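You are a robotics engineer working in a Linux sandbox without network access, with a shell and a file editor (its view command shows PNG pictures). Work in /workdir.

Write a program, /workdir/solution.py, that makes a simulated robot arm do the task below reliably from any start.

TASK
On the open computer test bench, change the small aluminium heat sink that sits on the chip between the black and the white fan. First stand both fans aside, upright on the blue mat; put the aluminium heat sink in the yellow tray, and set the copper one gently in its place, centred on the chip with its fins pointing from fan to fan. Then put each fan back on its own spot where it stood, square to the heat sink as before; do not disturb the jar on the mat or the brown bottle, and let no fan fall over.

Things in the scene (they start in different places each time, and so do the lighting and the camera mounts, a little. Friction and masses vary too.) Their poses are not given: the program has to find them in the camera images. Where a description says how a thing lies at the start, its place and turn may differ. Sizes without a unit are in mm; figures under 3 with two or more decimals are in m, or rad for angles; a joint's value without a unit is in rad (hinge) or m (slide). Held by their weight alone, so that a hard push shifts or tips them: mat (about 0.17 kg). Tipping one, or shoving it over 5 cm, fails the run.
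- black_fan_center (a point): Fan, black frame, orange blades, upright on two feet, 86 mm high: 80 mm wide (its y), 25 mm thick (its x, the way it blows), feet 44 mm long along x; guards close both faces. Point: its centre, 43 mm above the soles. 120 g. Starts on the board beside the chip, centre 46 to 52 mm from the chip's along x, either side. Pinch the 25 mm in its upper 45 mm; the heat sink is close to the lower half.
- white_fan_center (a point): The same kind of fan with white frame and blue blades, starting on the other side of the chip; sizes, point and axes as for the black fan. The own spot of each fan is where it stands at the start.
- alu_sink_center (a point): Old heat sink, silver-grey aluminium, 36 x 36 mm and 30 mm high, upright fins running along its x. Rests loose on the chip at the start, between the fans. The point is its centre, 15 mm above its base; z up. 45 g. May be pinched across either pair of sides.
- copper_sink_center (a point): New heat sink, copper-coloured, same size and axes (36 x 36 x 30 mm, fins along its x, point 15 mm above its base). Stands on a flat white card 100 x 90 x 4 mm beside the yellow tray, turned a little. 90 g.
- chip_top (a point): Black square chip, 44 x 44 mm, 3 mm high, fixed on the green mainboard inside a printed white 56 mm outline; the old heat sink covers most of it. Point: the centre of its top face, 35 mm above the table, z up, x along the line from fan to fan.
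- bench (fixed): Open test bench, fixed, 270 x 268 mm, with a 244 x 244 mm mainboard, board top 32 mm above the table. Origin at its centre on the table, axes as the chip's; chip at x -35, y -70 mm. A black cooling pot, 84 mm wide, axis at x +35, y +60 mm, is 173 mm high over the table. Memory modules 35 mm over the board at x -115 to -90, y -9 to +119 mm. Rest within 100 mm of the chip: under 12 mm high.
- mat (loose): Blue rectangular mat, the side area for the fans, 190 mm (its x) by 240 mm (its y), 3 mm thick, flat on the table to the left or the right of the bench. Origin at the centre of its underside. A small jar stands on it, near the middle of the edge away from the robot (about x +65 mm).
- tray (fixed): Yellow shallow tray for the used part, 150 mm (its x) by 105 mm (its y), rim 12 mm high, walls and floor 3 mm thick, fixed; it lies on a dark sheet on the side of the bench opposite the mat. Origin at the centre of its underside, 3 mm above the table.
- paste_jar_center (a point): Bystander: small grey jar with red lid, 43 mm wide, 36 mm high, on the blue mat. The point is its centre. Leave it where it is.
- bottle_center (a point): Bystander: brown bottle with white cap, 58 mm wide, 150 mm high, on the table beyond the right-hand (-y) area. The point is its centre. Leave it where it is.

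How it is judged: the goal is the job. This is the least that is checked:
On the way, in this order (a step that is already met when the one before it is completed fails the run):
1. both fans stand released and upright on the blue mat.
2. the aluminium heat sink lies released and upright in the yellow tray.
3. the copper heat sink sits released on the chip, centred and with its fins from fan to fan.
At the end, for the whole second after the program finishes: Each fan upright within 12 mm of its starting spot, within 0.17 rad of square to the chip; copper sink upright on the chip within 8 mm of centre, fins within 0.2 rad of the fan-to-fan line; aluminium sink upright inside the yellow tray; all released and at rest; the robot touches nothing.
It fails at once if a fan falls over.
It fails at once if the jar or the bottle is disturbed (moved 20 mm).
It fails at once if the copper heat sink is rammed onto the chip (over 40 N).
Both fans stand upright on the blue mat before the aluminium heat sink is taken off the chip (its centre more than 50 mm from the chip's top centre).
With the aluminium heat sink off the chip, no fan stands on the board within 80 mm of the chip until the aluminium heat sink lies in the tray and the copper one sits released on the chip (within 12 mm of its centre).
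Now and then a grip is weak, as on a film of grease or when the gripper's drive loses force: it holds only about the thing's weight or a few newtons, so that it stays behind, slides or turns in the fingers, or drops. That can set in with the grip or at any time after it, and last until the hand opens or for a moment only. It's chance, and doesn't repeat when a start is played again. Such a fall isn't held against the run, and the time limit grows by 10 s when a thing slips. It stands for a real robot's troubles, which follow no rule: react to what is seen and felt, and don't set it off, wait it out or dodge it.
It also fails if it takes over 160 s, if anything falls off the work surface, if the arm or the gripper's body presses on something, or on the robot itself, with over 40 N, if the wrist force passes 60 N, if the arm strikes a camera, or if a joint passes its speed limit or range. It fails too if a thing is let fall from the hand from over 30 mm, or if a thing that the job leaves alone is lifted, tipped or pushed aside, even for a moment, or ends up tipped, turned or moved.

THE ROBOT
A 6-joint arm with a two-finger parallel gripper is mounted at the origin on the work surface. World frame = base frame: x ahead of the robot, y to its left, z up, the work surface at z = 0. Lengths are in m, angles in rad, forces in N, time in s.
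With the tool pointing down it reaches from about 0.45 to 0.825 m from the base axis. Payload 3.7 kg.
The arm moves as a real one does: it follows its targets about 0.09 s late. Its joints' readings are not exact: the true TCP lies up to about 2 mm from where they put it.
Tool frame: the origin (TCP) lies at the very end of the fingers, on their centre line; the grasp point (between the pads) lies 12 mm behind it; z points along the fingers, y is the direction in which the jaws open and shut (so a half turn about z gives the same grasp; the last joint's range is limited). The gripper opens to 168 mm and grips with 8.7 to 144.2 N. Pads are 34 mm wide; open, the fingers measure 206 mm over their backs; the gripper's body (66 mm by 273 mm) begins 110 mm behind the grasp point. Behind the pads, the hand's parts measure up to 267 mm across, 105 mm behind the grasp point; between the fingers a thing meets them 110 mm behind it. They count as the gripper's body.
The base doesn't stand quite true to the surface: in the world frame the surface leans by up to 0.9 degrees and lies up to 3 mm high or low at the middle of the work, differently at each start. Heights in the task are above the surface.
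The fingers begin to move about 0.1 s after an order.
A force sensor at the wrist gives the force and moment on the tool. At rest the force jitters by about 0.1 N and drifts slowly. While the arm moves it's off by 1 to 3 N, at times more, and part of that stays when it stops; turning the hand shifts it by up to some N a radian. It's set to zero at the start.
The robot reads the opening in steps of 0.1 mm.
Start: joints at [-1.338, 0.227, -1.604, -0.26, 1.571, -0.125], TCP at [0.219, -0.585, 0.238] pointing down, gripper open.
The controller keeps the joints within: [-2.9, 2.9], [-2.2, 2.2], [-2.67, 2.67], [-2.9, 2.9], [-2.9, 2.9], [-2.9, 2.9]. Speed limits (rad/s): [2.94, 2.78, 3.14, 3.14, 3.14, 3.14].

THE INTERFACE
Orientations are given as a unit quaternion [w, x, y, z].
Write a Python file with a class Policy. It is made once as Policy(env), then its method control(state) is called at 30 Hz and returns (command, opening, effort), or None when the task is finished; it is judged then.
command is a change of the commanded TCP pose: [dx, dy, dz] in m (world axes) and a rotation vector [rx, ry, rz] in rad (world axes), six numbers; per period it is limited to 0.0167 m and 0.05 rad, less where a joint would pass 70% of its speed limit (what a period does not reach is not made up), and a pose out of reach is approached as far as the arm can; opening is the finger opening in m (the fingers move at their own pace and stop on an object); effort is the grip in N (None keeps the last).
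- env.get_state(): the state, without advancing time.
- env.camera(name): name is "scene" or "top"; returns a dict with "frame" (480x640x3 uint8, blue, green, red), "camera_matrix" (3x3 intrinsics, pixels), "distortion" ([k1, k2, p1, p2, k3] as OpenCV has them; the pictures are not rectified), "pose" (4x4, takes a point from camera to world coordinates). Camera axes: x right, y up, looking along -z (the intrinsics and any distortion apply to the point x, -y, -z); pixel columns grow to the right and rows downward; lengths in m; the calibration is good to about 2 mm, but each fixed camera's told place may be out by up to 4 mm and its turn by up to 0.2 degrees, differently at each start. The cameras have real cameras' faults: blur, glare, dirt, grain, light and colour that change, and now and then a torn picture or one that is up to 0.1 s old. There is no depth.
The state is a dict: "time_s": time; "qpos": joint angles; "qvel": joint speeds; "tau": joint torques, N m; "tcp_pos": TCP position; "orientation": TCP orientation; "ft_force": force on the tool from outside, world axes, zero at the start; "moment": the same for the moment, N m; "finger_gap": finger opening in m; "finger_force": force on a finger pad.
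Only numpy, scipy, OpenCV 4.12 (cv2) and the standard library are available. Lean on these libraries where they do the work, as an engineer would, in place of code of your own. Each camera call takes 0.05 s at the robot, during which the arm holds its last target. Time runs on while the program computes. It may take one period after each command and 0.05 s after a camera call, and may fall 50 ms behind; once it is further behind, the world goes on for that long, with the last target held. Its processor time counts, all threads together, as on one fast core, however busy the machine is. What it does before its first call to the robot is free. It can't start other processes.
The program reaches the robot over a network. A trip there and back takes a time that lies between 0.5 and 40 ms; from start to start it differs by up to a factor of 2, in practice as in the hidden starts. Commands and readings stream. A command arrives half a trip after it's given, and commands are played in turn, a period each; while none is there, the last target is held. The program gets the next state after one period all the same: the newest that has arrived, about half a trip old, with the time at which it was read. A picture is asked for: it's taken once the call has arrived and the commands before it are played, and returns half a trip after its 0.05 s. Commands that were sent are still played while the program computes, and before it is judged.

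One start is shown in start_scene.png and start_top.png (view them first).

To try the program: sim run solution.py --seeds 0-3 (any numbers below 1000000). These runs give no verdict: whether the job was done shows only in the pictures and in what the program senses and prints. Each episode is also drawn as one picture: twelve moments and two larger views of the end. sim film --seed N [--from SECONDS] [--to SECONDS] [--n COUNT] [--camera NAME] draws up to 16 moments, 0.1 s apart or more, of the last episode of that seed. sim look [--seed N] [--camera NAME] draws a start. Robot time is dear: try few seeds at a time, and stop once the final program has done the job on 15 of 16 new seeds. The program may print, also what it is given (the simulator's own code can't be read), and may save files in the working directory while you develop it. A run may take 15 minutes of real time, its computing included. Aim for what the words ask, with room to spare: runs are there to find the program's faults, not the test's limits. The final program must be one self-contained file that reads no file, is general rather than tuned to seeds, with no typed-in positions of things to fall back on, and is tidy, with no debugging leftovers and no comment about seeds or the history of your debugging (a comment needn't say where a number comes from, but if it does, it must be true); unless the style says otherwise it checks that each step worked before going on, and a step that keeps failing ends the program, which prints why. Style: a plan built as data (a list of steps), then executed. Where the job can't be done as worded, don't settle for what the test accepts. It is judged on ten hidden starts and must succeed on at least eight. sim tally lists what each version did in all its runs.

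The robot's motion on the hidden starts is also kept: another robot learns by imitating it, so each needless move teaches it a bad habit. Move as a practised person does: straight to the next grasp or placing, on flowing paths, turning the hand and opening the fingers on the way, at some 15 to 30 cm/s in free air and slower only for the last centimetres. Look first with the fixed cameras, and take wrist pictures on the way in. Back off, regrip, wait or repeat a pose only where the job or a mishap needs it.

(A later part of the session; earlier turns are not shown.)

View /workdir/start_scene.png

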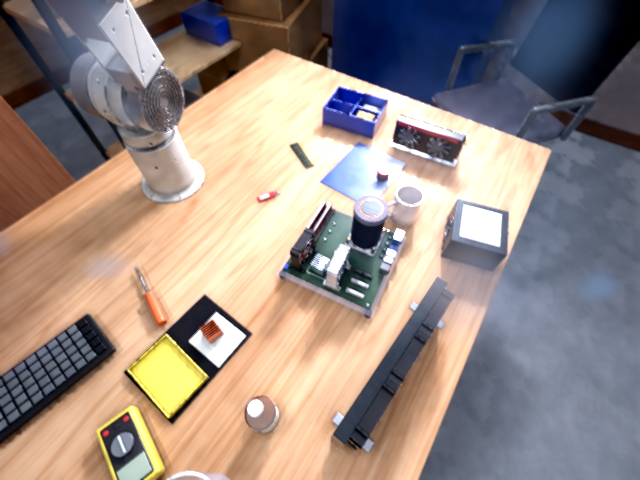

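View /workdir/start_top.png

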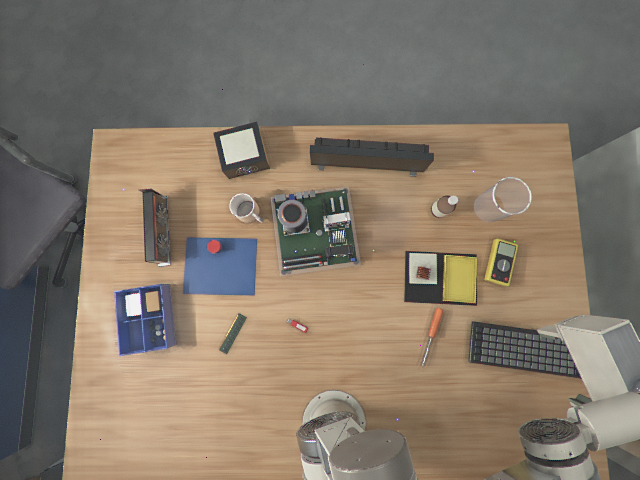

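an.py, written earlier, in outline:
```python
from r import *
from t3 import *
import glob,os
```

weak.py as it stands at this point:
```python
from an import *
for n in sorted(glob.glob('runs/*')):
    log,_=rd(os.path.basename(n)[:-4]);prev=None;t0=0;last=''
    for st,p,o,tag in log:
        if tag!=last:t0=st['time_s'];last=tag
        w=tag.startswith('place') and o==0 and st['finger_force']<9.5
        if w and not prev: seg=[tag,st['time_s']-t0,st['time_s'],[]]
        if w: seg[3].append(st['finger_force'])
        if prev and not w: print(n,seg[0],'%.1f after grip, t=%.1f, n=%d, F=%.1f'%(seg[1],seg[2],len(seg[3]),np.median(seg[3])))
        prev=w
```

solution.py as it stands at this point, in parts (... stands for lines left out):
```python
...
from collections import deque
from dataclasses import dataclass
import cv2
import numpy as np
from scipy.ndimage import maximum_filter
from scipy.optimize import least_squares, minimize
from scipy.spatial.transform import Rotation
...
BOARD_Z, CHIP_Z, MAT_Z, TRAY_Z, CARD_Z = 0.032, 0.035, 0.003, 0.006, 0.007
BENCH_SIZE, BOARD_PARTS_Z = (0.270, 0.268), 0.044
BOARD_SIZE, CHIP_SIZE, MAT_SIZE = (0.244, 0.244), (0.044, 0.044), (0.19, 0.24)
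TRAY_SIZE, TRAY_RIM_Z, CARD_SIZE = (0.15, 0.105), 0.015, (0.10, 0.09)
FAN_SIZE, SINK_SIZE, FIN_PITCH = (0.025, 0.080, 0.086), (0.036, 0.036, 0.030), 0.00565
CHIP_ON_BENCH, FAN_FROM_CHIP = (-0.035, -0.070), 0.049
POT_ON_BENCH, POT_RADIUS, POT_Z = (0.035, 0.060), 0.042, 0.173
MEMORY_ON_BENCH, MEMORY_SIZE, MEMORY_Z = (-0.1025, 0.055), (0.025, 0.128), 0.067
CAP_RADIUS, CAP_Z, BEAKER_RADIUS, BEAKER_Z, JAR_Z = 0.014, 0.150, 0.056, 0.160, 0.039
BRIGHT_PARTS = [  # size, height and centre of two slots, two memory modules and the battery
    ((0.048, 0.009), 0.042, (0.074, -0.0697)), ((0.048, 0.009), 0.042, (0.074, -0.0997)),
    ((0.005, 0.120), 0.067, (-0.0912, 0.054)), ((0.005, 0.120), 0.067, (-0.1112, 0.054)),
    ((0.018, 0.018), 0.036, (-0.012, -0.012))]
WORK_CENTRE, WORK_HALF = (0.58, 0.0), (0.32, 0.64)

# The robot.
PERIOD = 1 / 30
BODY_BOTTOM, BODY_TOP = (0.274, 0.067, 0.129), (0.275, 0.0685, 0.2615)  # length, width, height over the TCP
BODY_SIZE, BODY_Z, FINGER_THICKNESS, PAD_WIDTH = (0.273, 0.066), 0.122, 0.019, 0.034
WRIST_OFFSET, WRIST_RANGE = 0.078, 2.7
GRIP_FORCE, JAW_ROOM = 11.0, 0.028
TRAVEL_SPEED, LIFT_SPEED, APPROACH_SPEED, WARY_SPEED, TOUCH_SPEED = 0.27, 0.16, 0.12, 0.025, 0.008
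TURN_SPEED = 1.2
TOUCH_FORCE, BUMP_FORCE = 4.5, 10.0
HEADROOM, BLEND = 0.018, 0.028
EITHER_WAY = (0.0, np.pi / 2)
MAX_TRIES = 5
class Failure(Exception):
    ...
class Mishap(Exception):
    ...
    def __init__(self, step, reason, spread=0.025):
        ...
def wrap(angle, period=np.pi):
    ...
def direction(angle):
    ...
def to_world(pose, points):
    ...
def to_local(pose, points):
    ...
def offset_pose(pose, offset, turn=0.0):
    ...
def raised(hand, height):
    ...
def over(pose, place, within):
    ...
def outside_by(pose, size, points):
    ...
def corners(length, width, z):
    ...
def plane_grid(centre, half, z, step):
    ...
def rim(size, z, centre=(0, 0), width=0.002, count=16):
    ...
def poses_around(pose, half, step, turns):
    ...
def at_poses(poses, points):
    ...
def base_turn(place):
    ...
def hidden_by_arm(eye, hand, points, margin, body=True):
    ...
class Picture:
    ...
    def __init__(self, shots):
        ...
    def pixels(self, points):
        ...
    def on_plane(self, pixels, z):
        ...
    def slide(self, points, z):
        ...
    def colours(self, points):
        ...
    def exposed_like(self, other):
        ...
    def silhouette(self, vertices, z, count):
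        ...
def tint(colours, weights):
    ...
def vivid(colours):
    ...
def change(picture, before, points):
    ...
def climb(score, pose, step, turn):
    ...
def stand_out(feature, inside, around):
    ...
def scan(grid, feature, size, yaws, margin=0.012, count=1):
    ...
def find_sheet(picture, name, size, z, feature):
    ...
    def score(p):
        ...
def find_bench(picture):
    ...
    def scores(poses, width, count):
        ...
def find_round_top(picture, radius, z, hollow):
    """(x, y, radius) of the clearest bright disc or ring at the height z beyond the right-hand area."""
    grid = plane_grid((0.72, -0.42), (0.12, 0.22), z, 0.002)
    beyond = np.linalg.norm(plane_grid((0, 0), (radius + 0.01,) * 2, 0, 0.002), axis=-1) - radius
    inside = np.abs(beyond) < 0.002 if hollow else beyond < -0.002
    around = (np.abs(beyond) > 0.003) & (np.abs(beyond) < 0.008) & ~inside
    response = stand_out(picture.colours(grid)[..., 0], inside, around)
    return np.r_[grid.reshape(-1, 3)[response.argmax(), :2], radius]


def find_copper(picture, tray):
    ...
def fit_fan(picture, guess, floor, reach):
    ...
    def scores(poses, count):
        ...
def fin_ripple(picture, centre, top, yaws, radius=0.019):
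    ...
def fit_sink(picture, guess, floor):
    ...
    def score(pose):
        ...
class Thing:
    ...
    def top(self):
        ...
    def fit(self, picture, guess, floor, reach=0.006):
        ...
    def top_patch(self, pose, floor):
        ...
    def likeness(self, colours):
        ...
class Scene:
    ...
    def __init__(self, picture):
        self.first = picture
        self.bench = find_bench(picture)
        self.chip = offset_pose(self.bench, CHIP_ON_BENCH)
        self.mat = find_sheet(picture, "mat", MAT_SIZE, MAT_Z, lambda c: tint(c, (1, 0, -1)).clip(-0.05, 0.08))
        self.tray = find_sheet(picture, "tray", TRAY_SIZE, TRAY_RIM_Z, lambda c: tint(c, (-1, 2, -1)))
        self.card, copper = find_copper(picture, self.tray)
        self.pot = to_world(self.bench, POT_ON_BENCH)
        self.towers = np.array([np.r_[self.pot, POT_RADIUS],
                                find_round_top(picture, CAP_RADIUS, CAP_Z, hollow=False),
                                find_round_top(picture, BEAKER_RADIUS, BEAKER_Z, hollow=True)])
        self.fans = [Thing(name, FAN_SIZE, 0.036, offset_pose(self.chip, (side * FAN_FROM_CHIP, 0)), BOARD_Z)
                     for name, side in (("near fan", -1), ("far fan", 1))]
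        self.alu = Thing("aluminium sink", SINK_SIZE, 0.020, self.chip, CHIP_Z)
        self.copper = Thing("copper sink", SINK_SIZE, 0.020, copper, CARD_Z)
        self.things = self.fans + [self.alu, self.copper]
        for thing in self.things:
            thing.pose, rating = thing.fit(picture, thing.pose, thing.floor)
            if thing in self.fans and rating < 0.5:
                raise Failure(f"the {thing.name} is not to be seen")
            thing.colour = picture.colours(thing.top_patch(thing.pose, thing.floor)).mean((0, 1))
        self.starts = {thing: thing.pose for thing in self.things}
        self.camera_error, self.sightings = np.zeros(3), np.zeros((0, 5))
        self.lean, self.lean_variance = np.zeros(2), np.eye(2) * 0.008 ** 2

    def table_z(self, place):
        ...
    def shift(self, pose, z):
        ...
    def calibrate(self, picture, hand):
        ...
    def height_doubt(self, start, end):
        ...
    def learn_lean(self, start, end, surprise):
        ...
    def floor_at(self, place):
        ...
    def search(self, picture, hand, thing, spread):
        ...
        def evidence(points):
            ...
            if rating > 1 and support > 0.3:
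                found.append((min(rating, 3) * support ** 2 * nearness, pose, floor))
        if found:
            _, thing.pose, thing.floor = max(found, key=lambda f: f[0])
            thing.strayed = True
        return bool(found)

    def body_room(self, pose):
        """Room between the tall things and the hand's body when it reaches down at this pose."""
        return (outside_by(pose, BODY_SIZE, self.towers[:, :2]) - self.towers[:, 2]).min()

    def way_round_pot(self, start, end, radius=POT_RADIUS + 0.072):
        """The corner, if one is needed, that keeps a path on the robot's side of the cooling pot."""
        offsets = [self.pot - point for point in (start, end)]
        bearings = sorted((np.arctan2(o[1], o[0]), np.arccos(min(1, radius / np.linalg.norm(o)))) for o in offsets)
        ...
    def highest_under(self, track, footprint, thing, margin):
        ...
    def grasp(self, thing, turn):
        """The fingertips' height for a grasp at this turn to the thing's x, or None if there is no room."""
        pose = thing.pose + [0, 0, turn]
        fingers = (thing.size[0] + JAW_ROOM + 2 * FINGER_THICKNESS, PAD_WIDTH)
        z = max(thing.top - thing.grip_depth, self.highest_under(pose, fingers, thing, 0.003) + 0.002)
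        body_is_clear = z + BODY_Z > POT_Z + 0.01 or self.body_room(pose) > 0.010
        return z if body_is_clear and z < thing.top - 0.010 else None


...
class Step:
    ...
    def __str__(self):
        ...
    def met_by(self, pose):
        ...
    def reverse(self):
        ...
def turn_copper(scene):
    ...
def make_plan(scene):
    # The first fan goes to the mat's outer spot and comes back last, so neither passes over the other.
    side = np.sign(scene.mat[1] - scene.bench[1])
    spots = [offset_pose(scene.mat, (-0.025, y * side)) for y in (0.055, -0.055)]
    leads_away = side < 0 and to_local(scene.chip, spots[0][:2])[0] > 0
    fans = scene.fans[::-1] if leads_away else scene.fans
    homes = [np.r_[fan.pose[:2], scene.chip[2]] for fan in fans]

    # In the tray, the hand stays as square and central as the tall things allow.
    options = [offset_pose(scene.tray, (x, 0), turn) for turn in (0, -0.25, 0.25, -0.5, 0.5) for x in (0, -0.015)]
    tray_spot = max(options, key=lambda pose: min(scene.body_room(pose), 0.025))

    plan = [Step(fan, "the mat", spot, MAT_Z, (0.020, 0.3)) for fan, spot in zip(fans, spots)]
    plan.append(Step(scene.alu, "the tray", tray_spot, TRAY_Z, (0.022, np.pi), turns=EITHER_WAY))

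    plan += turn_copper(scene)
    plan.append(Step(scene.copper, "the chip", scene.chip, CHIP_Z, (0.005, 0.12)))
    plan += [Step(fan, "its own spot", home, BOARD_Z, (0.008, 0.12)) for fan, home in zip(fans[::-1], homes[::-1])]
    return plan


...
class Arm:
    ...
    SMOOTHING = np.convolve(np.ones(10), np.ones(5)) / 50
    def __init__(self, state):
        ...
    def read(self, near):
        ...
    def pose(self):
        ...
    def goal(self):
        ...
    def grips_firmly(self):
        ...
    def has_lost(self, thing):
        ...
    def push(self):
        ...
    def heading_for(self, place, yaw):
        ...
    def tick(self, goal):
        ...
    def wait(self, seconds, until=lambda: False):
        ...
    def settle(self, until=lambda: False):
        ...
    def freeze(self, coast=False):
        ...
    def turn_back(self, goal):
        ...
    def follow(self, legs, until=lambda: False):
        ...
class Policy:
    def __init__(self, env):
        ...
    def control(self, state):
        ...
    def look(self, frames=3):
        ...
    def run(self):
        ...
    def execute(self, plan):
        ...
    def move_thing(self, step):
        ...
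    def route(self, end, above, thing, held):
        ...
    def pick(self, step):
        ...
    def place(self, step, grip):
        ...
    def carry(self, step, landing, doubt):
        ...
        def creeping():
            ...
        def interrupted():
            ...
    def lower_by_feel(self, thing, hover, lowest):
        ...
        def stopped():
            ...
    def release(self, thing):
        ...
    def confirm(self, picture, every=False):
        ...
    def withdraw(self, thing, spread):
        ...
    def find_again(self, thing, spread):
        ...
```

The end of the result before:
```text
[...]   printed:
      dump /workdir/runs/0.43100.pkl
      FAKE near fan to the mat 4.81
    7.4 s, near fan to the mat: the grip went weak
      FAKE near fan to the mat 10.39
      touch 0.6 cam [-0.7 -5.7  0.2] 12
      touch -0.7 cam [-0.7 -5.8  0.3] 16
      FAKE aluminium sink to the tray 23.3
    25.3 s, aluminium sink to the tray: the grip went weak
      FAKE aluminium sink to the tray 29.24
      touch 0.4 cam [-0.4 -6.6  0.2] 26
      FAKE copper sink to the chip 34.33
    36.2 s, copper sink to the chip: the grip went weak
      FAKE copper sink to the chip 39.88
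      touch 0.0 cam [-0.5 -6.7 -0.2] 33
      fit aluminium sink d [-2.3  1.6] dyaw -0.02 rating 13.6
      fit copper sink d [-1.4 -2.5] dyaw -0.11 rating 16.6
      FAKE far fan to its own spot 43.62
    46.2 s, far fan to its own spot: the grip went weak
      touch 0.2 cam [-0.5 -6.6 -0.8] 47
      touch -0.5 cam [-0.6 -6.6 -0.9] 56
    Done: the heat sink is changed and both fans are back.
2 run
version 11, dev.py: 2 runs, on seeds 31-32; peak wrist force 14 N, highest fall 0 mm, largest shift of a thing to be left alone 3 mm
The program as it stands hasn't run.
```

```bash
cd /workdir; cat > av.py <<'E'
from an import *
A=[];B=[];C=[]
for n in glob.glob('runs/*')+glob.glob('old/*'):
    log,pics=rd('../'+n[:-4]);v=Picture(pics[0][2]);S=Scene(v)
    w=Picture(pics[-3][2]).exposed_like(v)
    A.append(w.colours(to_world(S.chip,plane_grid((0,0),(.04,.04),.065,.0002)))[::-1,::-1])
    e=[p for p in pics if 'pick copper' in p[0]][0];w=Picture(e[2]).exposed_like(v)
    B.append(w.colours(to_world(S.chip,plane_grid((0,0),(.04,.04),.035,.0002)))[::-1,::-1])
    C.append(v.colours(to_world(np.r_[S.copper.pose[:2],wrap(S.copper.pose[2],np.pi/2)],plane_grid((0,0),(.04,.04),.037,.0002)))[::-1,::-1])
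L=[]
for X,h in((A,18),(B,22),(C,18)):
    im=(np.mean(X,0)*(1.7 if X is not C else 1)).clip(0,255).astype(np.uint8).copy();cv2.rectangle(im,(200-h*5,200-h*5),(200+h*5,200+h*5),(255,0,255));L.append(cv2.resize(im,None,fx=1.5,fy=1.5))
cv2.imwrite('pics/a.png',mos(L,3))
E
python3 av.py
```

View /workdir/pics/a.png

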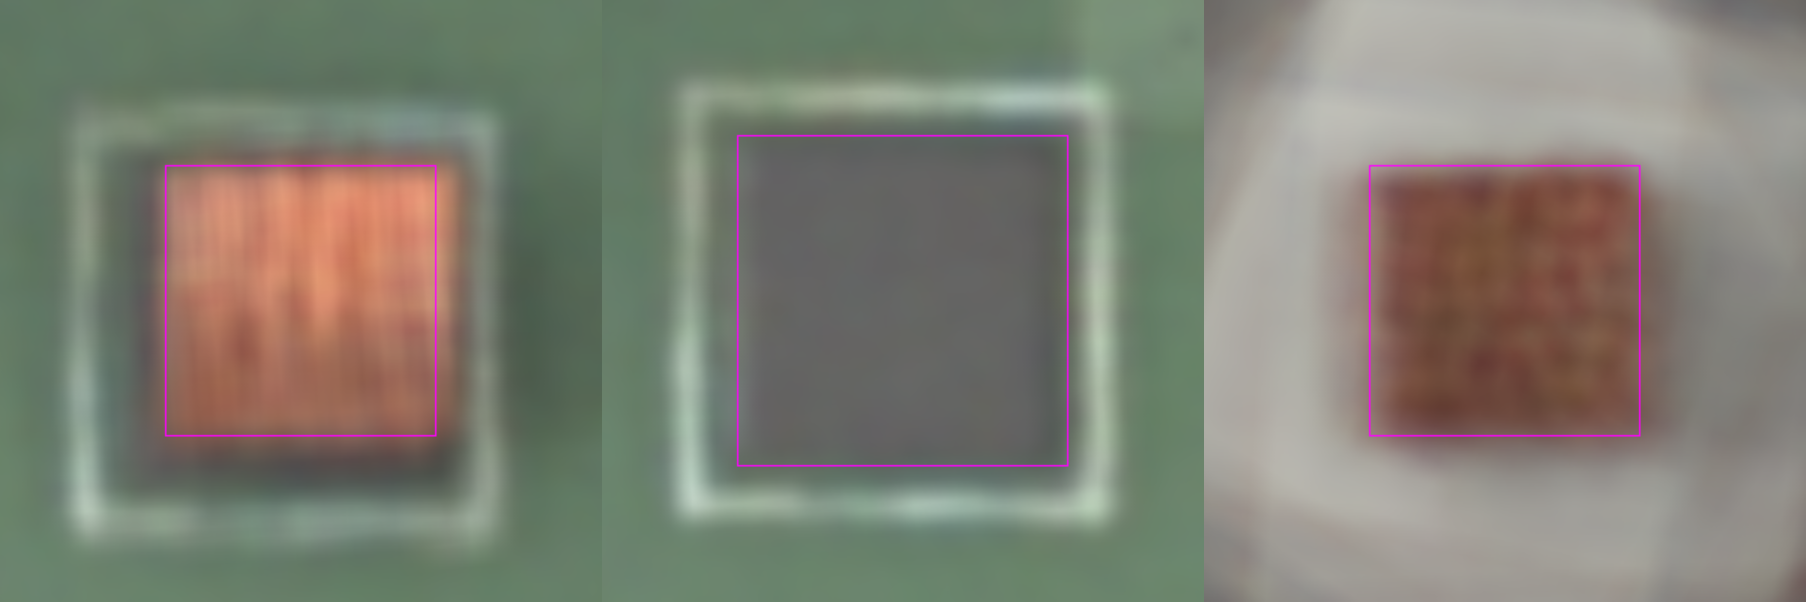

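```bash
cd /workdir; python3 - <<'E'
s=open('solution.py').read()
def R(a,b):
    global s
    assert s.count(a)==1,(a,s.count(a)); s=s.replace(a,b)
R('(0.074, -0.0697)','(0.074, -0.0706)');R('(0.074, -0.0997)','(0.074, -0.1006)')
R('(-0.0912, 0.054)','(-0.0912, 0.053)');R('(-0.1112, 0.054)','(-0.1112, 0.053)');R('(-0.012, -0.012)','(-0.012, -0.013)')
R('(0.005, 0.12)','(0.005, 0.15)')
R('"""(x, y, radius) of','"""(x, y, z, radius) of')
R('response.argmax(), :2], radius]','response.argmax()], radius]')
R('np.r_[self.pot, POT_RADIUS]','np.r_[self.pot, POT_Z, POT_RADIUS]')
R('''    def body_room(self, pose):
        """Room between the tall things and the hand's body when it reaches down at this pose."""
        return (outside_by(pose, BODY_SIZE, self.towers[:, :2]) - self.towers[:, 2]).min()''','''    def body_room(self, pose, z=0.0):
        """Room between the tall things and the hand's body when the fingertips reach down to z at this pose."""
        tall = self.towers[self.towers[:, 2] + 0.010 > z + BODY_Z]
        return np.min(outside_by(pose, BODY_SIZE, tall) - tall[:, 3], initial=np.inf)''')
R('''        body_is_clear = z + BODY_Z > POT_Z + 0.01 or self.body_room(pose) > 0.010
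        return z if body_is_clear and z < thing.top - 0.010 else None''','''        return z if self.body_room(pose, z) > 0.010 and z < thing.top - 0.010 else None''')
open('solution.py','w').write(s)
E
sed -n '/^# -* the scene/,$p' solution.py; awk 'length>120' solution.py
```

```bash
cd /workdir; rm runs/*; cat solution.py hook.py > dev.py; sim run dev.py --seeds 36-43 | grep -v '  touch\|drawn\|fan d'; python3 weak.py; sim tally | tail -2
```

```text
# ---------------------------------------------------------------- the scene

@dataclass(eq=False)
class Thing:
    name: str
    size: tuple
    grip_depth: float          # how far the fingertips reach below its top
    pose: np.ndarray           # as the camera sees it; see Scene.shift
    floor: float
    colour: np.ndarray = None
    strayed: bool = False      # it got where it is by mishap

    @property
    def top(self):
        return self.floor + self.size[2]

    def fit(self, picture, guess, floor, reach=0.006):
        """Its pose near the guess, and a rating that exceeds 1 when it is clearly there, upright."""
        if self.size == FAN_SIZE:
            return fit_fan(picture, guess, floor, reach)
        return fit_sink(picture, guess, floor)

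    def top_patch(self, pose, floor):
        return to_world(pose, plane_grid((0, 0), np.array(self.size[:2]) / 3, floor + self.size[2], 0.002))

    def likeness(self, colours):
        """From 0 to 1, how near colours are to that of its top. Metal glints, so sinks get more leeway."""
        hue_leeway, light_leeway = (0.09, 0.65) if self.size == FAN_SIZE else (0.22, 1.0)
        ratio = np.log((colours + 20) / (self.colour + 20))
        light = ratio.mean(-1, keepdims=True)
        return 1 / (1 + (((ratio - light) / hue_leeway) ** 2).sum(-1) + (light[..., 0] / light_leeway) ** 2)


class Scene:
    """Where things are, and how the camera and the table stand to the arm."""

    def __init__(self, picture):
        self.first = picture
        self.bench = find_bench(picture)
        self.chip = offset_pose(self.bench, CHIP_ON_BENCH)
        self.mat = find_sheet(picture, "mat", MAT_SIZE, MAT_Z, lambda c: tint(c, (1, 0, -1)).clip(-0.05, 0.08))
        self.tray = find_sheet(picture, "tray", TRAY_SIZE, TRAY_RIM_Z, lambda c: tint(c, (-1, 2, -1)))
        self.card, copper = find_copper(picture, self.tray)
        self.pot = to_world(self.bench, POT_ON_BENCH)
        self.towers = np.array([np.r_[self.pot, POT_Z, POT_RADIUS],
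                                find_round_top(picture, CAP_RADIUS, CAP_Z, hollow=False),
                                find_round_top(picture, BEAKER_RADIUS, BEAKER_Z, hollow=True)])
        self.fans = [Thing(name, FAN_SIZE, 0.036, offset_pose(self.chip, (side * FAN_FROM_CHIP, 0)), BOARD_Z)
                     for name, side in (("near fan", -1), ("far fan", 1))]
        self.alu = Thing("aluminium sink", SINK_SIZE, 0.020, self.chip, CHIP_Z)
        self.copper = Thing("copper sink", SINK_SIZE, 0.020, copper, CARD_Z)
        self.things = self.fans + [self.alu, self.copper]
        for thing in self.things:
            thing.pose, rating = thing.fit(picture, thing.pose, thing.floor)
            if thing in self.fans and rating < 0.5:
                raise Failure(f"the {thing.name} is not to be seen")
            thing.colour = picture.colours(thing.top_patch(thing.pose, thing.floor)).mean((0, 1))
        self.starts = {thing: thing.pose for thing in self.things}
        self.camera_error, self.sightings = np.zeros(3), np.zeros((0, 5))
        self.lean, self.lean_variance = np.zeros(2), np.eye(2) * 0.008 ** 2

    def table_z(self, place):
        return self.lean @ (place[:2] - self.chip[:2])

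    def shift(self, pose, z):
        """What to add to a pose seen at the height z to have it in the arm's coordinates."""
        eye = self.first.eye
        slant = (pose[:2] - eye[:2]) / (eye[2] - z)
        return np.r_[self.camera_error[:2] + (self.camera_error[2] - self.table_z(pose)) * slant, 0]

    def calibrate(self, picture, hand):
        """Refine the camera's position from where the hand's outline shows."""
        pose, z = hand[[0, 1, 3]], hand[2] + BODY_TOP[2]
        box = to_world(pose, np.vstack([corners(*BODY_BOTTOM), corners(*BODY_TOP)]) + [0, 0, hand[2]])
        points, normals, lengths = picture.silhouette(box, z, 24)
        across = np.arange(-0.014, 0.0141, 0.0005)
        rows = []
        for side, normal, length in zip(points, normals, lengths):
            for piece in np.split(side, 8 if length > 0.1 else 2):
                if length < 0.04 or hidden_by_arm(picture.eye, hand, piece, 0.008, body=False).any():
                    continue
                samples = piece[:, None] + across[:, None] * normal
                profile = np.tanh(change(picture, self.first, samples) / 90).mean(0)
                fall = profile[:-8] - profile[8:]
                if fall.max() > 0.25:
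                    slant = (piece.mean(0) - picture.eye)[:2] @ normal[:2] / (picture.eye[2] - z)
                    rows.append([*-normal[:2], -slant, 1, across[4 + fall.argmax()]])
        self.sightings = np.vstack([self.sightings] + rows)
        design, seen = self.sightings[:, :4], self.sightings[:, 4]
        expected = np.array([0.003, 0.003, 0.002, 0.0005])   # the last unknown is the outline's swelling by blur
        self.camera_error = least_squares(lambda e: np.r_[(design @ e - seen) / 0.001, e / expected], np.zeros(4),
                                          loss="soft_l1", x_scale=expected).x[:3]

    def height_doubt(self, start, end):
        span = end[:2] - start[:2]
        return np.sqrt(span @ self.lean_variance @ span + 0.0008 ** 2)

    def learn_lean(self, start, end, surprise):
        """Take in that the table at `end` was `surprise` higher, against `start`, than expected."""
        span = end[:2] - start[:2]
        gain = self.lean_variance @ span / self.height_doubt(start, end) ** 2
        self.lean = self.lean + gain * surprise
        self.lean_variance = self.lean_variance - np.outer(gain, span @ self.lean_variance)

    def floor_at(self, place):
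        for pose, size, z in ((self.chip, CHIP_SIZE, CHIP_Z), (self.bench, BOARD_SIZE, BOARD_Z),
                              (self.mat, MAT_SIZE, MAT_Z), (self.tray, TRAY_SIZE, TRAY_Z),
                              (self.card, CARD_SIZE, CARD_Z)):
            if outside_by(pose, size, place[:2]) < 0:
                return z
        return 0.0

    def search(self, picture, hand, thing, spread):
        """Find a thing that may have moved by `spread`: the likeliest of the patches that have changed."""
        def evidence(points):
            changed = np.tanh(change(picture, self.first, points) / 50)
            changed[outside_by(self.starts[thing], thing.size, points) < 0.002] = 1
            for other in self.things:
                if other is not thing:
                    changed[outside_by(other.pose, other.size, picture.slide(points, other.top)) < 0.003] = 0
            changed[hidden_by_arm(picture.eye, hand, points, 0).reshape(changed.shape)] = 0
            return changed * thing.likeness(cv2.blur(picture.colours(points), (3, 3)))
        grid = plane_grid(thing.pose[:2], (spread + 0.05,) * 2, thing.top, 0.003)
        guesses = [(thing.pose, thing.floor)]
        for guess, _ in scan(grid, evidence(grid), thing.size, np.arange(0, np.pi, 0.13), 0.009, 4):
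            floor = self.floor_at(guess)
            guess[:2] = picture.slide(np.r_[guess[:2], thing.top], floor + thing.size[2])[:2]
            guesses.append((guess, floor))
        found = []
        for guess, floor in guesses:
            pose, rating = thing.fit(picture, guess, floor, reach=0.010)
            support = evidence(thing.top_patch(pose, floor)).mean()
            nearness = 1 / (1 + (np.linalg.norm(pose[:2] - thing.pose[:2]) / spread) ** 2)
            if rating > 1 and support > 0.3:
                found.append((min(rating, 3) * support ** 2 * nearness, pose, floor))
        if found:
            _, thing.pose, thing.floor = max(found, key=lambda f: f[0])
            thing.strayed = True
        return bool(found)

    def body_room(self, pose, z=0.0):
        """Room between the tall things and the hand's body when the fingertips reach down to z at this pose."""
        tall = self.towers[self.towers[:, 2] + 0.010 > z + BODY_Z]
        return np.min(outside_by(pose, BODY_SIZE, tall) - tall[:, 3], initial=np.inf)

    def way_round_pot(self, start, end, radius=POT_RADIUS + 0.072):
        """The corner, if one is needed, that keeps a path on the robot's side of the cooling pot."""
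        offsets = [self.pot - point for point in (start, end)]
        bearings = sorted((np.arctan2(o[1], o[0]), np.arccos(min(1, radius / np.linalg.norm(o)))) for o in offsets)
        first, last = bearings[0][0] + bearings[0][1], bearings[1][0] - bearings[1][1]
        if last - first < 0.05:
            return []
        return [self.pot - direction((first + last) / 2) * radius / np.cos((last - first) / 2)]

    def highest_under(self, track, footprint, thing, margin):
        """Height of the tallest thing, other than `thing`, under a footprint swept along planar poses."""
        blocks = [(offset_pose(self.bench, MEMORY_ON_BENCH), MEMORY_SIZE, MEMORY_Z),
                  (self.bench, BENCH_SIZE, BOARD_PARTS_Z), (self.tray, TRAY_SIZE, TRAY_RIM_Z)]
        blocks += [(other.pose, other.size, other.top) for other in self.things if other is not thing]
        swept = at_poses(track, rim(footprint, 0.0, width=0, count=6))
        return max([0.0] + [z for pose, size, z in blocks if outside_by(pose, size, swept).min() < margin])

    def grasp(self, thing, turn):
        """The fingertips' height for a grasp at this turn to the thing's x, or None if there is no room."""
        pose = thing.pose + [0, 0, turn]
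        fingers = (thing.size[0] + JAW_ROOM + 2 * FINGER_THICKNESS, PAD_WIDTH)
        z = max(thing.top - thing.grip_depth, self.highest_under(pose, fingers, thing, 0.003) + 0.002)
        return z if self.body_room(pose, z) > 0.010 and z < thing.top - 0.010 else None


# ---------------------------------------------------------------- the plan

@dataclass(eq=False)
class Step:
    """Pick up a thing and stand it at a pose."""
    thing: Thing
    where: str
    pose: np.ndarray
    floor: float
    tolerance: tuple           # distance and turn within which the step counts as done
    turns: tuple = (0.0,)      # the jaws' turns to the thing's x that may be used
    tries: int = 0
    origin: tuple = None       # the pose and floor it was first taken from

    def __str__(self):
        return f"{self.thing.name} to {self.where}"

    def met_by(self, pose):
        return over(pose, self.pose, self.tolerance[0]) and abs(wrap(pose[2] - self.pose[2])) < self.tolerance[1]

    def reverse(self):
        return Step(self.thing, "where it came from", *self.origin, (0.015, 0.3))


def turn_copper(scene):
    """The step, if one is needed, that stands the copper sink so that it can be taken along its fins.

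    Only with the jaws along the fins does the hand clear the cooling pot at the chip.
    """
    if scene.grasp(scene.copper, 0.0) is not None:
        return []
    place = scene.starts[scene.copper]
    options = [np.r_[place[:2], scene.copper.pose[2] + turn] for turn in (-0.6, 0.6, -0.8, 0.8, -1, 1, -0.3, 0.3, 0)]
    turned = max(options, key=lambda p: min(scene.body_room(p), scene.body_room(p + [0, 0, np.pi / 2]), 0.025))
    return [Step(scene.copper, "a turn at which it can be reached", turned, CARD_Z, (0.010, 0.2), turns=EITHER_WAY)]


def make_plan(scene):
    # The first fan goes to the mat's outer spot and comes back last, so neither passes over the other.
    side = np.sign(scene.mat[1] - scene.bench[1])
    spots = [offset_pose(scene.mat, (-0.025, y * side)) for y in (0.055, -0.055)]
    leads_away = side < 0 and to_local(scene.chip, spots[0][:2])[0] > 0
    fans = scene.fans[::-1] if leads_away else scene.fans
    homes = [np.r_[fan.pose[:2], scene.chip[2]] for fan in fans]

    # In the tray, the hand stays as square and central as the tall things allow.
    options = [offset_pose(scene.tray, (x, 0), turn) for turn in (0, -0.25, 0.25, -0.5, 0.5) for x in (0, -0.015)]
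    tray_spot = max(options, key=lambda pose: min(scene.body_room(pose), 0.025))

    plan = [Step(fan, "the mat", spot, MAT_Z, (0.020, 0.3)) for fan, spot in zip(fans, spots)]
    plan.append(Step(scene.alu, "the tray", tray_spot, TRAY_Z, (0.022, np.pi), turns=EITHER_WAY))

    plan += turn_copper(scene)
    plan.append(Step(scene.copper, "the chip", scene.chip, CHIP_Z, (0.005, 0.15)))
    plan += [Step(fan, "its own spot", home, BOARD_Z, (0.008, 0.12)) for fan, home in zip(fans[::-1], homes[::-1])]
    return plan


# ---------------------------------------------------------------- moving

class Arm:
    """Turns hand poses into smooth commands. Methods that take time are generators of commands."""

    SMOOTHING = np.convolve(np.ones(10), np.ones(5)) / 50

    def __init__(self, state):
        self.state = state
        self.rotation = Rotation.from_quat(state["orientation"], scalar_first=True)
        self.opening, self.effort = state["finger_gap"], GRIP_FORCE
        self.target = self.read(state["qpos"][0] - state["qpos"][5] - np.pi / 2)
        self.goals = deque([self.target] * len(self.SMOOTHING), len(self.SMOOTHING))
        self.trail = deque([self.target], 12)
        self.loads = deque([0.0] * 24, 24)

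    def read(self, near):
        jaws = Rotation.from_quat(self.state["orientation"], scalar_first=True).apply([0, 1, 0])
        return np.r_[self.state["tcp_pos"], near + wrap(np.arctan2(jaws[1], jaws[0]) - near, 2 * np.pi)]

    @property
    def pose(self):
        return self.read(self.target[3])

    @property
    def goal(self):
        return self.goals[-1]

    @property
    def grips_firmly(self):
        return self.state["finger_force"] > 0.88 * GRIP_FORCE

    def has_lost(self, thing):
        return self.state["finger_gap"] < thing.size[0] - 0.003

    @property
    def push(self):
        """The upward force on the hand that has set in just now."""
        return self.state["ft_force"][2] - np.median(self.loads)

    def heading_for(self, place, yaw):
        """The heading along `yaw` that is quickest to turn to within the last joint's range."""
        centre = base_turn(place) - np.pi / 2
        options = [h for h in yaw + np.pi * np.arange(-3, 4) if abs(h - centre) < WRIST_RANGE]
        return min(options, key=lambda h: abs(h - self.target[3]))

    def tick(self, goal):
        if np.linalg.norm(np.array(self.trail)[:, :3] - self.state["tcp_pos"], axis=1).min() > 0.025:
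            raise Failure("the arm does not follow its path")
        self.goals.append(goal)
        self.loads.append(self.state["ft_force"][2])
        target = self.SMOOTHING @ np.array(self.goals)
        c, s = direction(target[3])
        rotation = Rotation.from_matrix([[-s, c, 0], [c, s, 0], [0, 0, -1]])
        command = np.r_[target[:3] - self.target[:3], (rotation * self.rotation.inv()).as_rotvec()]
        self.target, self.rotation = target, rotation
        self.trail.append(target)
        yield command, self.opening, self.effort

    def wait(self, seconds, until=lambda: False):
        for _ in range(round(seconds / PERIOD)):
            if until():
                return True
            yield from self.tick(self.goal)
        return until()

    def settle(self, until=lambda: False):
        return (yield from self.wait((len(self.SMOOTHING) - 1) * PERIOD, until))

    def freeze(self, coast=False):
        """Stop at the hand's present height; sideways motion stops too, or coasts out."""
        z = self.target[2] + np.clip(self.pose[2] - self.target[2], -0.015, 0.015)
        goals = list(self.goals) if coast else [self.target] * len(self.goals)
        self.goals.extend(np.r_[goal[:2], z, goal[3]] for goal in goals)

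    def turn_back(self, goal):
        """Drop the rest of a move and swing smoothly to a goal close by."""
        self.goals[-1] = goal

    def follow(self, legs, until=lambda: False):
        """Run through (pose, speed) legs with the corners rounded; True if `until` cut it short."""
        poses = np.array([self.goal] + [pose for pose, _ in legs])
        moves = np.diff(poses, axis=0)
        spans = np.maximum(np.linalg.norm(moves[:, :3], axis=1) / [speed for _, speed in legs],
                           np.abs(moves[:, 3]) / TURN_SPEED)
        times = np.r_[0, np.cumsum(spans + 1e-9)]
        for time in np.arange(PERIOD, times[-1] + PERIOD, PERIOD):
            if until():
                return True
            yield from self.tick(np.array([np.interp(time, times, values) for values in poses.T]))
        return (yield from self.settle(until))


class Policy:
    def __init__(self, env):
        self.env = env
        self.arm = self.scene = None
        self.unseen = []           # steps done by feel and not yet confirmed by sight
        self.clear_z = 0.0         # the height at which the fingers are clear of what they last held
        self.program = self.run()

    def control(self, state):
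        if self.arm is None:
            self.arm = Arm(state)
        self.arm.state = state
        return next(self.program, None)

    def look(self, frames=3):
        picture = Picture([self.env.camera("top") for _ in range(frames)])
        return picture.exposed_like(self.scene.first) if self.scene else picture

    def run(self):
        try:
            self.scene = Scene(self.look(5))
            yield from self.execute(make_plan(self.scene))
            print("Done: the heat sink is changed and both fans are back.")
        except Failure as failure:
            print(f"Stopped: {failure}")

    def execute(self, plan):
        todo, done = deque(plan), []
        while todo or self.unseen:
            try:
                if todo:
                    yield from self.move_thing(todo[0])
                    done.append(todo.popleft())
                else:
                    yield from self.withdraw(self.unseen[-1].thing, 0.03)
                    self.confirm(self.look(), every=True)
            except Mishap as mishap:
                print(f"{self.arm.state['time_s']:.1f} s, {mishap}")
                step = mishap.step
                step.tries += 1
                if mishap.spread and not (yield from self.find_again(step.thing, mishap.spread)):
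                    if step not in done or step.tries > 1:
                        raise Failure(f"{mishap}, and it is not found standing upright")
                    print(f"{step}: the pictures are unclear; it was felt to stand, so the job goes on")
                    continue
                if step.met_by(step.thing.pose):
                    if step not in done:
                        done.append(todo.popleft())
                elif step.tries >= MAX_TRIES:
                    raise Failure(f"{mishap} (try {step.tries})")
                elif step in done:
                    # Steps taken since are undone and redone, which keeps the job's order.
                    later = list({s.thing: s for s in done[done.index(step) + 1:]}.values())
                    del done[done.index(step):]
                    todo = deque([s.reverse() for s in later[::-1]] + [step] + later + list(todo))
                if todo and todo[0].thing is self.scene.copper and todo[0].turns != EITHER_WAY:
                    todo.extendleft(turn_copper(self.scene))

    def move_thing(self, step):
        step.origin = step.origin or (step.thing.pose, step.thing.floor)
        grip = yield from self.pick(step)
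        yield from self.place(step, grip)

    def route(self, end, above, thing, held):
        """Legs up from the present pose and across to `above` over the end pose, clear of all on the way."""
        start = self.arm.goal
        track = np.array([start[:2], *self.scene.way_round_pot(start[:2], end[:2]), end[:2]])
        run = np.r_[0, np.cumsum(np.linalg.norm(np.diff(track, axis=0), axis=1) + 1e-9)]
        share = run / run[-1]
        headings = start[3] + share * (end[3] - start[3])
        swept = np.array([np.interp(np.linspace(0, 1, 30), share, v) for v in (*track.T, headings)]).T
        if held:
            footprint = (thing.size[0] + 2 * FINGER_THICKNESS, thing.size[1])
            hang = thing.size[2] - thing.grip_depth
        else:
            footprint, hang = (self.arm.opening + 2 * FINGER_THICKNESS, PAD_WIDTH), 0.0
        cruise = max(self.scene.highest_under(swept, footprint, thing, 0.014) + hang, JAR_Z + hang, POT_Z - BODY_Z) + HEADROOM
        ends = max(cruise, self.clear_z + BLEND, start[2]), max(cruise, above + BLEND)
        poses = np.c_[track, np.interp(share, (0, 1), ends), headings]
        return [(poses[0], LIFT_SPEED)] + [(pose, TRAVEL_SPEED) for pose in poses[1:]]

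    def pick(self, step):
        """Grasp the step's thing; return its planar pose in the hand and how far its base is below the TCP."""
        arm, scene, thing = self.arm, self.scene, step.thing
        self.unseen = [s for s in self.unseen if s.thing is not thing]
        options = [(turn, z) for turn in step.turns if (z := scene.grasp(thing, turn)) is not None]
        if not options:
            raise Failure(f"{step}: the hand has no room to grasp it")
        turn, z = options[0]
        pose = thing.pose + scene.shift(thing.pose, thing.top)
        top = thing.top + scene.table_z(pose)
        grasp = np.r_[pose[:2], z + scene.table_z(pose), arm.heading_for(pose, pose[2] + turn)]
        arm.opening = thing.size[0] + JAW_ROOM
        legs = [(grasp, WARY_SPEED if thing.strayed else APPROACH_SPEED)]
        if np.abs(grasp - arm.target)[[0, 1, 3]].max() > 0.008:
            above = np.r_[grasp[:2], top + 0.006, grasp[3]]
            legs[:0] = self.route(grasp, above[2], thing, held=False) + [(above, LIFT_SPEED)]
        bumped = yield from arm.follow(legs, lambda: arm.push > 1.5 * BUMP_FORCE)
        self.clear_z = top + 0.006
        if bumped:
            arm.freeze()
            raise Mishap(step, "the fingers met something on the way")

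        arm.opening = 0.0
        yield from arm.wait(0.17)
        picture = self.look()
        yield from arm.wait(PERIOD)
        scene.calibrate(picture, arm.pose)
        try:
            self.confirm(picture)
            gripped = yield from arm.wait(0.6, lambda: arm.grips_firmly)
            if not gripped or abs(arm.state["finger_gap"] - thing.size[0]) > 0.0025:
                raise Mishap(step, "no firm grip")
        except Mishap:
            yield from self.release(thing)
            raise
        hand = arm.pose
        pose = thing.pose + scene.shift(thing.pose, thing.top)
        sideways = to_local(hand[[0, 1, 3]], pose[:2])[1]
        turn = np.pi / 2 * round((pose[2] - hand[3]) / (np.pi / 2))
        thing.pose = offset_pose(hand[[0, 1, 3]], (0, sideways), turn) - scene.shift(thing.pose, thing.top)
        return sideways, turn, hand[2] - thing.floor

    def place(self, step, grip):
        """Carry the held thing to the step's pose, stand it there and let go."""
        arm, scene, thing = self.arm, self.scene, step.thing
        sideways, turn, base_drop = grip
        start = arm.pose
        top = step.floor + thing.size[2]
        shift = scene.shift(step.pose, top)
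        pose = step.pose + shift
        heading = arm.heading_for(pose, pose[2] - (turn if step.tolerance[1] < np.pi else 0))
        landing = np.r_[to_world(np.r_[pose[:2], heading], (0, -sideways)),
                        step.floor + base_drop + scene.table_z(pose) - scene.table_z(start), heading]
        doubt = 0.0025 + 2 * scene.height_doubt(start, landing)
        touched = yield from self.carry(step, landing, doubt)

        hand = arm.pose
        thing.pose = offset_pose(hand[[0, 1, 3]], (0, sideways), turn) - shift
        thing.floor, thing.strayed = step.floor, False
        self.clear_z = max(hand[2] + thing.grip_depth, top + scene.table_z(pose)) + 0.006
        yield from self.release(thing)
        if not touched or abs(hand[2] - landing[2]) > doubt + 0.001:
            raise Mishap(step, "it did not touch down at the expected height")
        scene.learn_lean(start, landing, hand[2] - landing[2])
        self.unseen.append(step)

    def carry(self, step, landing, doubt):
        """Take the held thing over and down, feeling for slips; return whether it was felt to touch down."""
        arm, thing = self.arm, step.thing
        start = arm.pose
        hover, lowest = raised(landing, doubt), raised(landing, -doubt - 0.002)
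        wary_z = hover[2] + thing.grip_depth + 0.004
        weakened = False

        def creeping():
            return arm.pose[2] < hover[2] + 0.003 and over(arm.pose, landing, 0.005)

        def interrupted():
            nonlocal weakened
            weakened = weakened or not arm.grips_firmly
            descending = over(arm.goal, landing, 1e-4) and arm.goal[2] <= arm.goals[-2][2]
            if arm.has_lost(thing):
                return True
            if weakened and not creeping():
                arm.effort = 60
                return over(arm.target, start, 0.010) or descending and arm.goal[2] < wary_z
            return descending and over(arm.pose, landing, 0.008) and arm.push > (TOUCH_FORCE if creeping() else BUMP_FORCE)

        legs = self.route(landing, landing[2] + (0.034 if step.floor == BOARD_Z else 0.016), thing, held=True)
        legs += [(raised(hover, 0.015), LIFT_SPEED), (hover, APPROACH_SPEED), (lowest, TOUCH_SPEED)]
        touched = yield from arm.follow(legs, interrupted)
        put_back = weakened and over(arm.target, start, 0.010) and not creeping()
        if put_back:
            arm.turn_back(np.r_[start[:2], min(arm.target[2], start[2] + thing.grip_depth), start[3]])
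            yield from self.lower_by_feel(thing, raised(start, 0.002), start)
        elif touched and not creeping() and not arm.has_lost(thing):
            if weakened:
                arm.turn_back(np.r_[landing[:2], min(arm.target[2], wary_z), landing[3]])
            else:
                arm.freeze()
            touched = yield from self.lower_by_feel(thing, hover, lowest)
        arm.effort = GRIP_FORCE

        if arm.has_lost(thing):
            moved = np.linalg.norm(arm.pose[:2] - start[:2])
            if moved > 0.015:
                thing.pose, thing.floor = arm.pose[[0, 1, 3]], self.scene.floor_at(arm.pose)
            arm.opening = thing.size[0] + JAW_ROOM
            if arm.target[2] < arm.pose[2]:
                arm.freeze(coast=True)
            yield from arm.settle()
            raise Mishap(step, "it slipped from the fingers", 0.025 + min(moved, 0.09))
        arm.freeze()
        if put_back:
            thing.strayed = True
            yield from self.release(thing)
            raise Mishap(step, "the grip went weak", spread=0)
        return touched

    def lower_by_feel(self, thing, hover, lowest):
        """Lower a thing that may hang lower than it did; return whether it was felt to touch down."""
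        arm = self.arm

        def stopped():
            return arm.has_lost(thing) or arm.push > TOUCH_FORCE
        yield from arm.wait(0.3, lambda: arm.has_lost(thing))
        for _ in range(MAX_TRIES):
            legs = [(hover, WARY_SPEED)] * bool(arm.goal[2] > hover[2]) + [(lowest, TOUCH_SPEED)]
            if arm.has_lost(thing) or not (yield from arm.follow(legs, stopped)):
                return False
            arm.freeze()
            yield from arm.wait(0.15)
            if arm.pose[2] < hover[2] or arm.push > TOUCH_FORCE / 2:   # a jolt does not last
                break
        return True

    def release(self, thing):
        self.arm.opening = thing.size[0] + JAW_ROOM
        if not (yield from self.arm.wait(1.5, lambda: self.arm.state["finger_gap"] > thing.size[0] + 0.003)):
            raise Failure("the fingers do not open")

    def confirm(self, picture, every=False):
        """Check by sight the steps whose things the arm does not hide."""
        for step in list(self.unseen):
            thing = step.thing
            top = to_world(thing.pose, corners(*thing.size[:2], thing.top))
            if not every and hidden_by_arm(picture.eye, self.arm.pose, top, 0.005).any():
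                continue
            self.unseen.remove(step)
            pose, rating = thing.fit(picture, thing.pose, thing.floor)
            likeness = thing.likeness(picture.colours(thing.top_patch(pose, thing.floor)).mean((0, 1)))
            if rating < 0.5 or likeness < 0.3 or not step.met_by(pose):
                raise Mishap(step, "it is not seen where it should stand")

    def withdraw(self, thing, spread):
        """Lift the hand off and take it sideways just far enough for the camera to see the thing."""
        here = self.arm.goal
        area = plane_grid(thing.pose[:2], (spread + 0.02,) * 2, thing.top, 0.02)
        height = max(here[2], self.clear_z + BLEND, 0.15)
        for distance in np.arange(0.08, 0.6, 0.02):
            options = [np.r_[np.clip(here[0], 0.46, 0.56), here[1] + side * distance, height, 0] for side in (-1, 1)]
            options = [o for o in options if abs(o[1]) < 0.5 and np.linalg.norm(o[:2] - self.scene.pot) > 0.125]
            for aside in options:
                aside[3] = self.arm.heading_for(aside, self.scene.chip[2])
                if not hidden_by_arm(self.scene.first.eye, aside, area, 0.005).any():
                    yield from self.arm.follow(self.route(aside, height - BLEND, None, held=False))
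                    yield from self.arm.wait(0.2)
                    self.clear_z = 0.0
                    return
        raise Failure(f"there is no clear view of the {thing.name}")

    def find_again(self, thing, spread):
        for reach in (spread, spread + 0.08):
            yield from self.withdraw(thing, reach)
            if self.scene.search(self.look(5), self.arm.pose, thing, reach):
                return True
        return False
        cruise = max(self.scene.highest_under(swept, footprint, thing, 0.014) + hang, JAR_Z + hang, POT_Z - BODY_Z) + HEADROOM
            return descending and over(arm.pose, landing, 0.008) and arm.push > (TOUCH_FORCE if creeping() else BUMP_FORCE)
```

```text
seed 36: ran (39.93 s, 0.2 s of it while the program computed)
  peaks (forces smoothed over 0.04 s; joint_speed as a share of its limit): {'wrist_N': 12.53, 'joint_speed': 0.36}
  printed:
      dump /workdir/runs/0.45439.pkl
      fit aluminium sink d [-0.9  3.9] dyaw -0.03 rating 19.7
      fit copper sink d [ 0.1 -3.7] dyaw -0.03 rating 13.1
    Done: the heat sink is changed and both fans are back.
seed 37: ran (44.76 s, 0.25 s of it while the program computed)
  peaks (forces smoothed over 0.04 s; joint_speed as a share of its limit): {'wrist_N': 12.69, 'joint_speed': 0.23}
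  printed:
      dump /workdir/runs/0.42426.pkl
      fit aluminium sink d [ 1.3 -0. ] dyaw -0.02 rating 17.8
      fit copper sink d [ 0.9 -0.5] dyaw -0.00 rating 5.1
    Done: the heat sink is changed and both fans are back.
seed 38: ran (45.06 s, 0.2 s of it while the program computed)
  peaks (forces smoothed over 0.04 s; joint_speed as a share of its limit): {'wrist_N': 12.23, 'joint_speed': 0.45}
  printed:
      dump /workdir/runs/0.41153.pkl
      fit aluminium sink d [ 2.2 -0.3] dyaw -0.01 rating 19.1
      fit copper sink d [ 0.6 -1. ] dyaw 0.00 rating 1.7
    Done: the heat sink is changed and both fans are back.
seed 39: ran (45.18 s, 0.24 s of it while the program computed)
  peaks (forces smoothed over 0.04 s; joint_speed as a share of its limit): {'wrist_N': 13.9, 'joint_speed': 0.32}
  printed:
      dump /workdir/runs/0.41796.pkl
      fit aluminium sink d [ 2.4 -0.2] dyaw -0.01 rating 22.7
    24.3 s, copper sink to the chip: the grip went weak
      fit copper sink d [0.8 0.9] dyaw -0.02 rating 15.6
    Done: the heat sink is changed and both fans are back.
seed 40: ran (40.76 s, 0.25 s of it while the program computed)
  peaks (forces smoothed over 0.04 s; joint_speed as a share of its limit): {'wrist_N': 16.06, 'joint_speed': 0.28}
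  printed:
      dump /workdir/runs/0.44500.pkl
      fit aluminium sink d [-0.7  0.5] dyaw -0.01 rating 8.6
      fit copper sink d [-0.7 -0.1] dyaw -0.03 rating 14.1
    Done: the heat sink is changed and both fans are back.
seed 41: ran (57.84 s, 0.28 s of it while the program computed)
  peaks (forces smoothed over 0.04 s; joint_speed as a share of its limit): {'wrist_N': 12.64, 'joint_speed': 0.48}
  printed:
      dump /workdir/runs/0.41011.pkl
      fit aluminium sink d [ 1.7 -1.8] dyaw -0.02 rating 25.3
      fit copper sink d [1.5 0.3] dyaw -0.02 rating 20.6
    38.9 s, far fan to its own spot: it is not seen where it should stand
    Done: the heat sink is changed and both fans are back.
seed 42: ran (41.62 s, 0.22 s of it while the program computed)
  peaks (forces smoothed over 0.04 s; joint_speed as a share of its limit): {'wrist_N': 12.82, 'joint_speed': 0.26}
  printed:
      dump /workdir/runs/0.42476.pkl
      fit aluminium sink d [-1.2  2.4] dyaw -0.01 rating 11.1
      fit copper sink d [ 0.6 -1. ] dyaw -0.04 rating 3.8
    Done: the heat sink is changed and both fans are back.
seed 43: ran (41.57 s, 0.23 s of it while the program computed)
  peaks (forces smoothed over 0.04 s; joint_speed as a share of its limit): {'wrist_N': 10.52, 'joint_speed': 0.42}
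  printed:
      dump /workdir/runs/0.44285.pkl
      fit aluminium sink d [-0.8  4.2] dyaw -0.03 rating 20.0
      fit copper sink d [ 0.1 -3.4] dyaw -0.00 rating 16.0
    Done: the heat sink is changed and both fans are back.
8 run
runs/0.41796.pkl place copper sink to the chip 0.1 after grip, t=23.3, n=24, F=6.0
runs/0.42476.pkl place copper sink to the chip 2.3 after grip, t=24.7, n=3, F=6.7
version 12, dev.py: 8 runs, on seeds 36-43; peak wrist force 16 N, highest fall 0 mm, largest shift of a thing to be left alone 5 mm
The program as it stands hasn't run.
```

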